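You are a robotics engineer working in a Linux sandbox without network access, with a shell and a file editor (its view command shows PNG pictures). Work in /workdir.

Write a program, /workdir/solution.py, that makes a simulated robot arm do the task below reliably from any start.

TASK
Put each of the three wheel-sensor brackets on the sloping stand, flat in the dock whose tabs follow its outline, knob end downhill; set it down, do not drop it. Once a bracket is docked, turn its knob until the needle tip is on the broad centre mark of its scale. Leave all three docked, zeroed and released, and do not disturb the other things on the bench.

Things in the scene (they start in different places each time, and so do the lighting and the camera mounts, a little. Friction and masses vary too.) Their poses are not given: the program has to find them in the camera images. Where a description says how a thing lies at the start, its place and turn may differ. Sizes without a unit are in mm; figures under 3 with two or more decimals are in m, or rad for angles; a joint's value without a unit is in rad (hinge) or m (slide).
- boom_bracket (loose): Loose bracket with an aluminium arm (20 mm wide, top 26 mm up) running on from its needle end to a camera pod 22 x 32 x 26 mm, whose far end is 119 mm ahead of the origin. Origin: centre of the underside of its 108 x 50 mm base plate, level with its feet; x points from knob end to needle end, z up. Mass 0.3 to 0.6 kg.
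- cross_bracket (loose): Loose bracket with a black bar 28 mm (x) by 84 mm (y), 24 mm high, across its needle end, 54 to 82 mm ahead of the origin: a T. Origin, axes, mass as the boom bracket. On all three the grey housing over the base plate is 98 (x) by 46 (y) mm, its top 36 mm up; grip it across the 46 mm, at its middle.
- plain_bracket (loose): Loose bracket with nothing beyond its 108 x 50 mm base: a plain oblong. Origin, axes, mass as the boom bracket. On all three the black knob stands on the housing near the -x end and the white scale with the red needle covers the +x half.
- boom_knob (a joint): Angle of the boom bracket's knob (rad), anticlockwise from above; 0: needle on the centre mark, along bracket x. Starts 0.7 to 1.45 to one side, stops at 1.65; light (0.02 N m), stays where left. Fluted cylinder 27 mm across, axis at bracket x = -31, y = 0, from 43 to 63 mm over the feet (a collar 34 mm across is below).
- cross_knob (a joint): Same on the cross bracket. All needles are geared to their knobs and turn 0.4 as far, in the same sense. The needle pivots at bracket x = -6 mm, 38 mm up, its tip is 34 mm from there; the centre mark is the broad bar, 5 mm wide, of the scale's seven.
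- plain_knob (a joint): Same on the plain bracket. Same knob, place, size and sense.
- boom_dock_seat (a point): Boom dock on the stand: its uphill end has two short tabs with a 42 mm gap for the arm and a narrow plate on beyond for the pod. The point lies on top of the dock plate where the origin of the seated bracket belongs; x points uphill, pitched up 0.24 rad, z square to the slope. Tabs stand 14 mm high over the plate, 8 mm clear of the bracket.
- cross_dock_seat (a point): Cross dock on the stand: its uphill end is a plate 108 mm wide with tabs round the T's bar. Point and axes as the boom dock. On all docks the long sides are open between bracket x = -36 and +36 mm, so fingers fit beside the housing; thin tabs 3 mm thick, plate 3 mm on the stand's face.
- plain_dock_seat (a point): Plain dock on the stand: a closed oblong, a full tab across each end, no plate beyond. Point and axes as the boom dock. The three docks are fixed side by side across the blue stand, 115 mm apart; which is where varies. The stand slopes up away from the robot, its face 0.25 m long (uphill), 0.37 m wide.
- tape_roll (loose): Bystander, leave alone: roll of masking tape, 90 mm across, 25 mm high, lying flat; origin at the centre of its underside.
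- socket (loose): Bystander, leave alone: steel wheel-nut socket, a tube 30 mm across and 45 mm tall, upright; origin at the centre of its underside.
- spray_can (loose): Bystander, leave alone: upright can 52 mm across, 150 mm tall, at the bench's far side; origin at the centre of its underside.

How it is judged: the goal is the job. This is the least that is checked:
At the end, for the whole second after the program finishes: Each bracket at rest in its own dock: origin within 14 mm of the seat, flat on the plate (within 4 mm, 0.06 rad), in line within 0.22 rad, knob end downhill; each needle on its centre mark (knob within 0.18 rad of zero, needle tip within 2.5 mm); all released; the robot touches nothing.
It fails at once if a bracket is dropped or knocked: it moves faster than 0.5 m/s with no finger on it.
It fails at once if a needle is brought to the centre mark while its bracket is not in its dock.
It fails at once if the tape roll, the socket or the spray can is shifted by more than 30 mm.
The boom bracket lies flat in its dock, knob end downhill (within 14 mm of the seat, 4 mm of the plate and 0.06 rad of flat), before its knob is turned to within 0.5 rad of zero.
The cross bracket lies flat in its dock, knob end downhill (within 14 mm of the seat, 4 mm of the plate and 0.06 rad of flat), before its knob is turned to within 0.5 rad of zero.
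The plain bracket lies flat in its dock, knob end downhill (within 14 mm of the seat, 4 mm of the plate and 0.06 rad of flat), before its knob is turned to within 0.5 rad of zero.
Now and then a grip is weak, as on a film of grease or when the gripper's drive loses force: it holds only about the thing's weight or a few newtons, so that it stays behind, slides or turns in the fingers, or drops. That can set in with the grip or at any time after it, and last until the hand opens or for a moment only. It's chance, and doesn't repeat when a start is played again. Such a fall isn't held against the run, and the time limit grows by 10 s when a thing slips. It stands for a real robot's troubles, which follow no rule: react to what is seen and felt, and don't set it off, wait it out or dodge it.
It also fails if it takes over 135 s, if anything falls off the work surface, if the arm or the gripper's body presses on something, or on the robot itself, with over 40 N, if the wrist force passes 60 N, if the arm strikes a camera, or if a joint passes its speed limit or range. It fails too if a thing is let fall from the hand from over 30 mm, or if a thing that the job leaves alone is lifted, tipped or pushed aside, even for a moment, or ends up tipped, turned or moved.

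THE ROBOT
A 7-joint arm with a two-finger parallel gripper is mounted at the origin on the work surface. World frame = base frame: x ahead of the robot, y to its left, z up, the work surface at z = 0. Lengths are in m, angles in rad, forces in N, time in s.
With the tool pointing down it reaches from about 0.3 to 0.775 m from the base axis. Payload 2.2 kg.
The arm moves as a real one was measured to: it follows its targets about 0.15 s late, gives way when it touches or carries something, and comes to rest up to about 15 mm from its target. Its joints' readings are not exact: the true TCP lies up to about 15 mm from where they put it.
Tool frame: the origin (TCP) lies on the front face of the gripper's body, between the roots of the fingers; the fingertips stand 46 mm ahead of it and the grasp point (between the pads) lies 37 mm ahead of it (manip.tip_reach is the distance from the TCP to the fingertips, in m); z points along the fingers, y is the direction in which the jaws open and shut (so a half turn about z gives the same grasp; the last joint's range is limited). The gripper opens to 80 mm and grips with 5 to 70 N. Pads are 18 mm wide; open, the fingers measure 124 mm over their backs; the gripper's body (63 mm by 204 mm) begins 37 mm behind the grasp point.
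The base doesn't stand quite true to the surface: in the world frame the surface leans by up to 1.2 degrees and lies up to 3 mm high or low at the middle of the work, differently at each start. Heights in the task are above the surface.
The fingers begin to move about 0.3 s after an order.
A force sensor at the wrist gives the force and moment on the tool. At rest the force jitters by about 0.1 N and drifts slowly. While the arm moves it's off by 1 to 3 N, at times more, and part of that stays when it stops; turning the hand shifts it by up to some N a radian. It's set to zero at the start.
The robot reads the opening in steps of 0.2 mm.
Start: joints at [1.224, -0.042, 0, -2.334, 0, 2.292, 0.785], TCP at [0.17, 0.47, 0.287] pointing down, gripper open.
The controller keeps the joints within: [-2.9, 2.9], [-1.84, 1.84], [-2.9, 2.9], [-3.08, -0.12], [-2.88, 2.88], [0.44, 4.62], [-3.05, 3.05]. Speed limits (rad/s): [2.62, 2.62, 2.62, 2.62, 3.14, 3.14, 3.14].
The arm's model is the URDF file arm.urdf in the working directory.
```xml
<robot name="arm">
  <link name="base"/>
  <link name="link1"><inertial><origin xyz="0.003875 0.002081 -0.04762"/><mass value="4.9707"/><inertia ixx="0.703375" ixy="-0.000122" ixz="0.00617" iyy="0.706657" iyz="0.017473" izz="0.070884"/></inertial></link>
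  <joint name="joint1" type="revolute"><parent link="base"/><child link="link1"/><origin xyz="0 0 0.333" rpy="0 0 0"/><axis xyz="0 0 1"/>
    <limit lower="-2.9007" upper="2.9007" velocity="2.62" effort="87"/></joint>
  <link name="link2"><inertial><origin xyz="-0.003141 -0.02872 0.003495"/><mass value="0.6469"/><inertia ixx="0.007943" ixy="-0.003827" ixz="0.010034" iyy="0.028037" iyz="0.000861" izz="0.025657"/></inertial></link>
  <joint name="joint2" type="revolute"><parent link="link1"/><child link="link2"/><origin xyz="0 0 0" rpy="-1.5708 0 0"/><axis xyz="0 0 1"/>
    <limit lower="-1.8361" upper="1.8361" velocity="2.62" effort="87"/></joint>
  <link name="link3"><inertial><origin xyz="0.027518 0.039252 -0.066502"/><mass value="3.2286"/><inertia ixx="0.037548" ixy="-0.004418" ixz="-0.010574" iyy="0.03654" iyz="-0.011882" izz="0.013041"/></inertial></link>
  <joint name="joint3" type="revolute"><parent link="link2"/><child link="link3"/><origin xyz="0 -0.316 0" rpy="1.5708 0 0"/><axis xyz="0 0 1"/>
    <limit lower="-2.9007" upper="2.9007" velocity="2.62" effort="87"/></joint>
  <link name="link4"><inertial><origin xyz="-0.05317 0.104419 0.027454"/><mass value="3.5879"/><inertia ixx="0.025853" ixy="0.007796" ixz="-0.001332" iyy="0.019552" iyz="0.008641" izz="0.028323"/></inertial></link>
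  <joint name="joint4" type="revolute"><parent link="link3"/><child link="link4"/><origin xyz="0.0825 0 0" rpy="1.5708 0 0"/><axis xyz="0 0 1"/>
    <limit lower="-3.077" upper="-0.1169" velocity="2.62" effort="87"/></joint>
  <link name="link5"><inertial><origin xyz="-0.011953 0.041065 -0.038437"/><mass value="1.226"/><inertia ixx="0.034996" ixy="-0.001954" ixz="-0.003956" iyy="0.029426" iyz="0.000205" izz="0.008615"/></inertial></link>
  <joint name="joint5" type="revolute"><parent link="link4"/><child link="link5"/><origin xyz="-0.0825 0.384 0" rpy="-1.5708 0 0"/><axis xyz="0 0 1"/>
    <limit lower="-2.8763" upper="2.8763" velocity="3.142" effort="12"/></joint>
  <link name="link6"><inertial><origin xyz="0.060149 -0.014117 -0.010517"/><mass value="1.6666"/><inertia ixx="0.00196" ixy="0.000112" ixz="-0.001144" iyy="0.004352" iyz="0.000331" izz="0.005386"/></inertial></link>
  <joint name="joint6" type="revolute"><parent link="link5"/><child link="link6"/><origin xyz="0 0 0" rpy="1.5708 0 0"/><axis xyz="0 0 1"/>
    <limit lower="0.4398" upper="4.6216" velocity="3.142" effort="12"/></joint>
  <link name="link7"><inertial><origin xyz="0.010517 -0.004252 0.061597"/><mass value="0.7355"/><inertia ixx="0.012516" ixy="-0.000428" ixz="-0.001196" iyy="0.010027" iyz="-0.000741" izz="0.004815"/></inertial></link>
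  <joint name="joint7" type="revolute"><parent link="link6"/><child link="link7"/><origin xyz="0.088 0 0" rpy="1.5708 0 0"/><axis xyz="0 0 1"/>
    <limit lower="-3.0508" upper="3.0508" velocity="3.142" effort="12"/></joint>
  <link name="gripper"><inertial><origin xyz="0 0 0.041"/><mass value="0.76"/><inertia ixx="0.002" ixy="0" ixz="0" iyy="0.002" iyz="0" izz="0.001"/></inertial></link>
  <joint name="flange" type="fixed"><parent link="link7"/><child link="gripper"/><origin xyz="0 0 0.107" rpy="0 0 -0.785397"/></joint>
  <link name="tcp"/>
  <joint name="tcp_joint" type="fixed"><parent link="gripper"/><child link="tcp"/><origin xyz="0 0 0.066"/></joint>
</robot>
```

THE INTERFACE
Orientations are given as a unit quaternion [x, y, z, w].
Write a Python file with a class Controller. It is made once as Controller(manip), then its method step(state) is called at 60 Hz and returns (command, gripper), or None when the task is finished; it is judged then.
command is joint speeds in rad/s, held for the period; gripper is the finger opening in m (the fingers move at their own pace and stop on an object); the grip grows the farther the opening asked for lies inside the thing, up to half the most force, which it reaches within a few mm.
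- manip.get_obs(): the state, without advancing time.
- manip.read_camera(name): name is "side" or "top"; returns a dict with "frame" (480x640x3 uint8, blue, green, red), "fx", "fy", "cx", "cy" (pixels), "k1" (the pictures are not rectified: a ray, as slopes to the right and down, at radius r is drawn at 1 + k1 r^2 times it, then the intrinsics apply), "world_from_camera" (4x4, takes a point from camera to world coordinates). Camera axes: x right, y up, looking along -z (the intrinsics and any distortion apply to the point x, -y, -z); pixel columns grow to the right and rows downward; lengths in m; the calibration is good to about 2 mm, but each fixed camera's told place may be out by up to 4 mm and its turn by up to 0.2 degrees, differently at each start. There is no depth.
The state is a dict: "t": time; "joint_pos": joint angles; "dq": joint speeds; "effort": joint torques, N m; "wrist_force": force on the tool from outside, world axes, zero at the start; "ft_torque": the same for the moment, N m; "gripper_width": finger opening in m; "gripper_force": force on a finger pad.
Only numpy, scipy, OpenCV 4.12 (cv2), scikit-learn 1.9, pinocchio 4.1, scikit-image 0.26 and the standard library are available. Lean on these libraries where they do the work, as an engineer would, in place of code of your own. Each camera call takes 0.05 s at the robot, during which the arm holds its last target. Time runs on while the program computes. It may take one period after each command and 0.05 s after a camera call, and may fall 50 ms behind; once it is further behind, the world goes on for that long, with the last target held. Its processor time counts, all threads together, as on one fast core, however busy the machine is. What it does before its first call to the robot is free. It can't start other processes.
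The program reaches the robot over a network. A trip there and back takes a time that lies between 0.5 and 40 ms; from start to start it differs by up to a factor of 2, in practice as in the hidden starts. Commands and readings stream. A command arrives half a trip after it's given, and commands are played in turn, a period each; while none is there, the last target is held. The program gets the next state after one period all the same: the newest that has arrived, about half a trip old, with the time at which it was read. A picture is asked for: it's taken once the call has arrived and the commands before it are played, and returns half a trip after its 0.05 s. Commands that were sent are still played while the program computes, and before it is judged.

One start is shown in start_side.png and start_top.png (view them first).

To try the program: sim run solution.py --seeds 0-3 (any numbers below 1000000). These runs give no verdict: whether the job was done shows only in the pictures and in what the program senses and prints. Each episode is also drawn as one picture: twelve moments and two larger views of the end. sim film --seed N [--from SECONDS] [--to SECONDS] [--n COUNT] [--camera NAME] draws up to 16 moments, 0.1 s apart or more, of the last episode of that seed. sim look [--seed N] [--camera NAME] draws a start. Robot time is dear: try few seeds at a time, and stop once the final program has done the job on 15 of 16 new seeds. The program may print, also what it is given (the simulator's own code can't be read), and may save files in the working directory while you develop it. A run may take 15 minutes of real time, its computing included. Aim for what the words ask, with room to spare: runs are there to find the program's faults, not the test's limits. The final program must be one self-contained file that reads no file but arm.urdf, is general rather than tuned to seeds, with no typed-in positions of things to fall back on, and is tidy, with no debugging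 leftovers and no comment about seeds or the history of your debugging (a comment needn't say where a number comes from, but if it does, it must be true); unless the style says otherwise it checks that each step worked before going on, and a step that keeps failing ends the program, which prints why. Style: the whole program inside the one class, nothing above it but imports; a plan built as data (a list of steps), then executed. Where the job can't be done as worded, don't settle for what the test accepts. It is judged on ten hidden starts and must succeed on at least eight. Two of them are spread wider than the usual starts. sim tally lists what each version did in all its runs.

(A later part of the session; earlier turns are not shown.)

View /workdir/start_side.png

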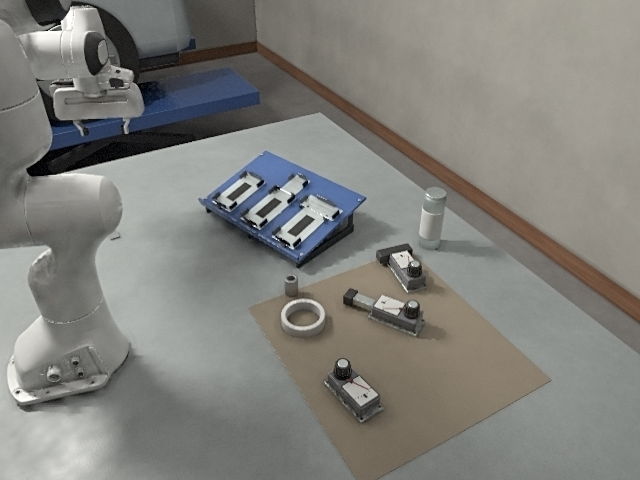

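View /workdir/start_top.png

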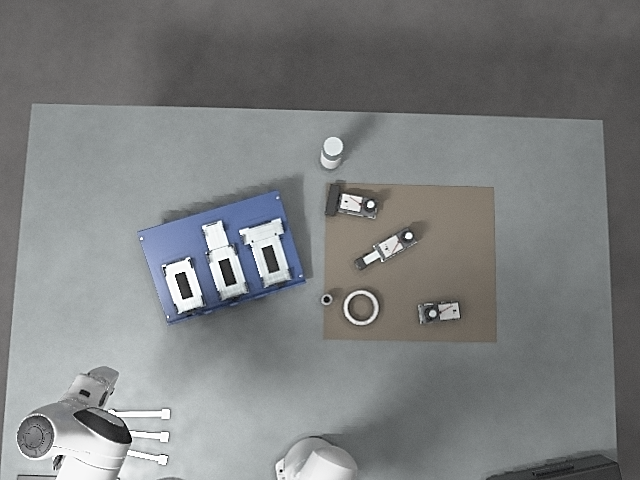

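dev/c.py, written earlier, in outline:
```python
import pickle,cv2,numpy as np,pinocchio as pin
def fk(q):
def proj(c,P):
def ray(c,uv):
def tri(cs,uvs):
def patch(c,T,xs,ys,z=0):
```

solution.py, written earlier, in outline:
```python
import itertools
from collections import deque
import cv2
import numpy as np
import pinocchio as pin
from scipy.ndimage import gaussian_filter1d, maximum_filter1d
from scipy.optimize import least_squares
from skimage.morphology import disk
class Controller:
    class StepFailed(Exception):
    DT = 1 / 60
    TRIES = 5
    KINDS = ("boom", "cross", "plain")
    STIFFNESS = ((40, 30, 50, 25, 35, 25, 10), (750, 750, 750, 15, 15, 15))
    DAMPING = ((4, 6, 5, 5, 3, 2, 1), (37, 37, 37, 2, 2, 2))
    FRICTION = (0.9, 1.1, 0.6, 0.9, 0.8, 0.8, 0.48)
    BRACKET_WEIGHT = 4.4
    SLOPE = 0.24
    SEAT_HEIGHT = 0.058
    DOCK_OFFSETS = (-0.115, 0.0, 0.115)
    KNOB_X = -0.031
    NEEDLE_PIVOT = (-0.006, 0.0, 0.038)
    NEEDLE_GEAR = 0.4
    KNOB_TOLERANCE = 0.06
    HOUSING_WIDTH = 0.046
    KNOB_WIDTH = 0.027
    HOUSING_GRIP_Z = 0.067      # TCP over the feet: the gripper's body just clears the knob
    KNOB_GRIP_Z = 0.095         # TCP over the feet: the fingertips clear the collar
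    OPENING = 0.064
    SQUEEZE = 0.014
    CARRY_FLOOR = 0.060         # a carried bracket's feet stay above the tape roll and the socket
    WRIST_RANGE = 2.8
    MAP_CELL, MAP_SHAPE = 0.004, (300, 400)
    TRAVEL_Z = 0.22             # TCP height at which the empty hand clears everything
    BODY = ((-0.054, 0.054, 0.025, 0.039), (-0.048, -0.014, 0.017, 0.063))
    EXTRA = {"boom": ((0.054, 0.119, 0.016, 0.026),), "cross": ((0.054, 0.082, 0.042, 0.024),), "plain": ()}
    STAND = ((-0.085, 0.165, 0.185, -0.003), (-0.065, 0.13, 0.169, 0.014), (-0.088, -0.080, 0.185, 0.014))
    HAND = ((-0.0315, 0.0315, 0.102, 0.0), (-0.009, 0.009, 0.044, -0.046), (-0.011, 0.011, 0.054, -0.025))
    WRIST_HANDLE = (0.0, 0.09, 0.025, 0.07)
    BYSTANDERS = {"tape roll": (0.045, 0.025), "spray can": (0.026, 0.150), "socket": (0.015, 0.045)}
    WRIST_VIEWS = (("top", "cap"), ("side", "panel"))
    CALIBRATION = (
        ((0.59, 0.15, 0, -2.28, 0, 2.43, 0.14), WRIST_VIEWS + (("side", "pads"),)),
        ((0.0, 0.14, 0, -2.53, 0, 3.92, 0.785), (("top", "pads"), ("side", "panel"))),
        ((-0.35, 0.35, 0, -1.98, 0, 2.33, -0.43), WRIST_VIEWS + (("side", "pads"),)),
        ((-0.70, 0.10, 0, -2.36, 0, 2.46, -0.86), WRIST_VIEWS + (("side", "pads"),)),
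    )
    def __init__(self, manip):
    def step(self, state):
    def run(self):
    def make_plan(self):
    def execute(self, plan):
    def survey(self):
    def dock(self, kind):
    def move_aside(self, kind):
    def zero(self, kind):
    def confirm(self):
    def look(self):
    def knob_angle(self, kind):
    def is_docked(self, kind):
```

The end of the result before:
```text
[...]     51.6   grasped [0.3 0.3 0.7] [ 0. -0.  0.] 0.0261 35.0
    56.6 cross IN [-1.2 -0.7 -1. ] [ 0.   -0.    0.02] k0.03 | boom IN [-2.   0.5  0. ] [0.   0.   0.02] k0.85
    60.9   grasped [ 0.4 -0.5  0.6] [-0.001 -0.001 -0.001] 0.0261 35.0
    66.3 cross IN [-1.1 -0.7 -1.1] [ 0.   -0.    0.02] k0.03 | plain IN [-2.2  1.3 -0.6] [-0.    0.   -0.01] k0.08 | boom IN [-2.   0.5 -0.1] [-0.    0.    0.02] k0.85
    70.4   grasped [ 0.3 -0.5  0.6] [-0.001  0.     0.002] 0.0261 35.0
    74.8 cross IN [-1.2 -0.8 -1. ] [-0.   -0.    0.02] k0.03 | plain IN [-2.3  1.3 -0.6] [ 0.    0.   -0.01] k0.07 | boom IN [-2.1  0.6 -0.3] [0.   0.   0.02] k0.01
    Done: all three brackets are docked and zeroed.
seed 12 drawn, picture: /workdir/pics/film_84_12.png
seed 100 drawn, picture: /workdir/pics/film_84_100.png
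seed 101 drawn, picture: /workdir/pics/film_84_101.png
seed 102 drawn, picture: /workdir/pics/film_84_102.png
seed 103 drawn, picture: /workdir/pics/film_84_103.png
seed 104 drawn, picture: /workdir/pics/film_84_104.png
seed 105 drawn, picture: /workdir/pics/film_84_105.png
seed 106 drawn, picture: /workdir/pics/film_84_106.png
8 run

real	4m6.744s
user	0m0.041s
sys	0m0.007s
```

```bash
cd /workdir; cat > dev/ov.py <<'E'
import sys,glob; sys.path.insert(0,'/workdir')
from c import *
from solution import Controller
rows=[]
for a in sys.argv[1:]:
    tag,t,kind=a.split(':')
    R=pickle.load(open(sorted(glob.glob('runs/*%s*.pkl'%tag))[-1],'rb')); C=Controller(None); C.camera_error=R['ce']; C.stand=R['stand']
    P=[(R['pics'][i],R['pics'][i+1]) for i in range(0,len(R['pics']),2) if len(R['pics'][i][2])>1]
    p=min(P,key=lambda p:abs(p[0][0]['t']-float(t))); pics=[C.develop(n,sh) for st,n,sh in p]; C.find_bench(pics[1]); C.brackets={kind:R['seats'][kind]}; C.find_brackets(pics); T=C.brackets.get(kind,R['seats'][kind]); row=[]
    for p in pics:
        at,n=C.outline(p,T,C.dial); c=C.project(p,T,np.array([0.01,0,.037])).round()
        im=cv2.resize(cv2.getRectSubPix(p['frame'].astype(np.uint8),(61,61),tuple(c)),None,fx=8,fy=8,interpolation=cv2.INTER_NEAREST); row.append(im.copy())
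        for x in at: cv2.circle(im,tuple(((x-c+30.5)*8).astype(int)),2,(0,0,255),-1)
        row.append(im)
    rows.append(np.hstack(row))
cv2.imwrite('pics/a.png',np.vstack(rows))
E
python dev/ov.py 336640634386:21:cross 336640634386:120:cross 439076638541:21:plain 336690026547:45:cross
```

View /workdir/pics/a.png

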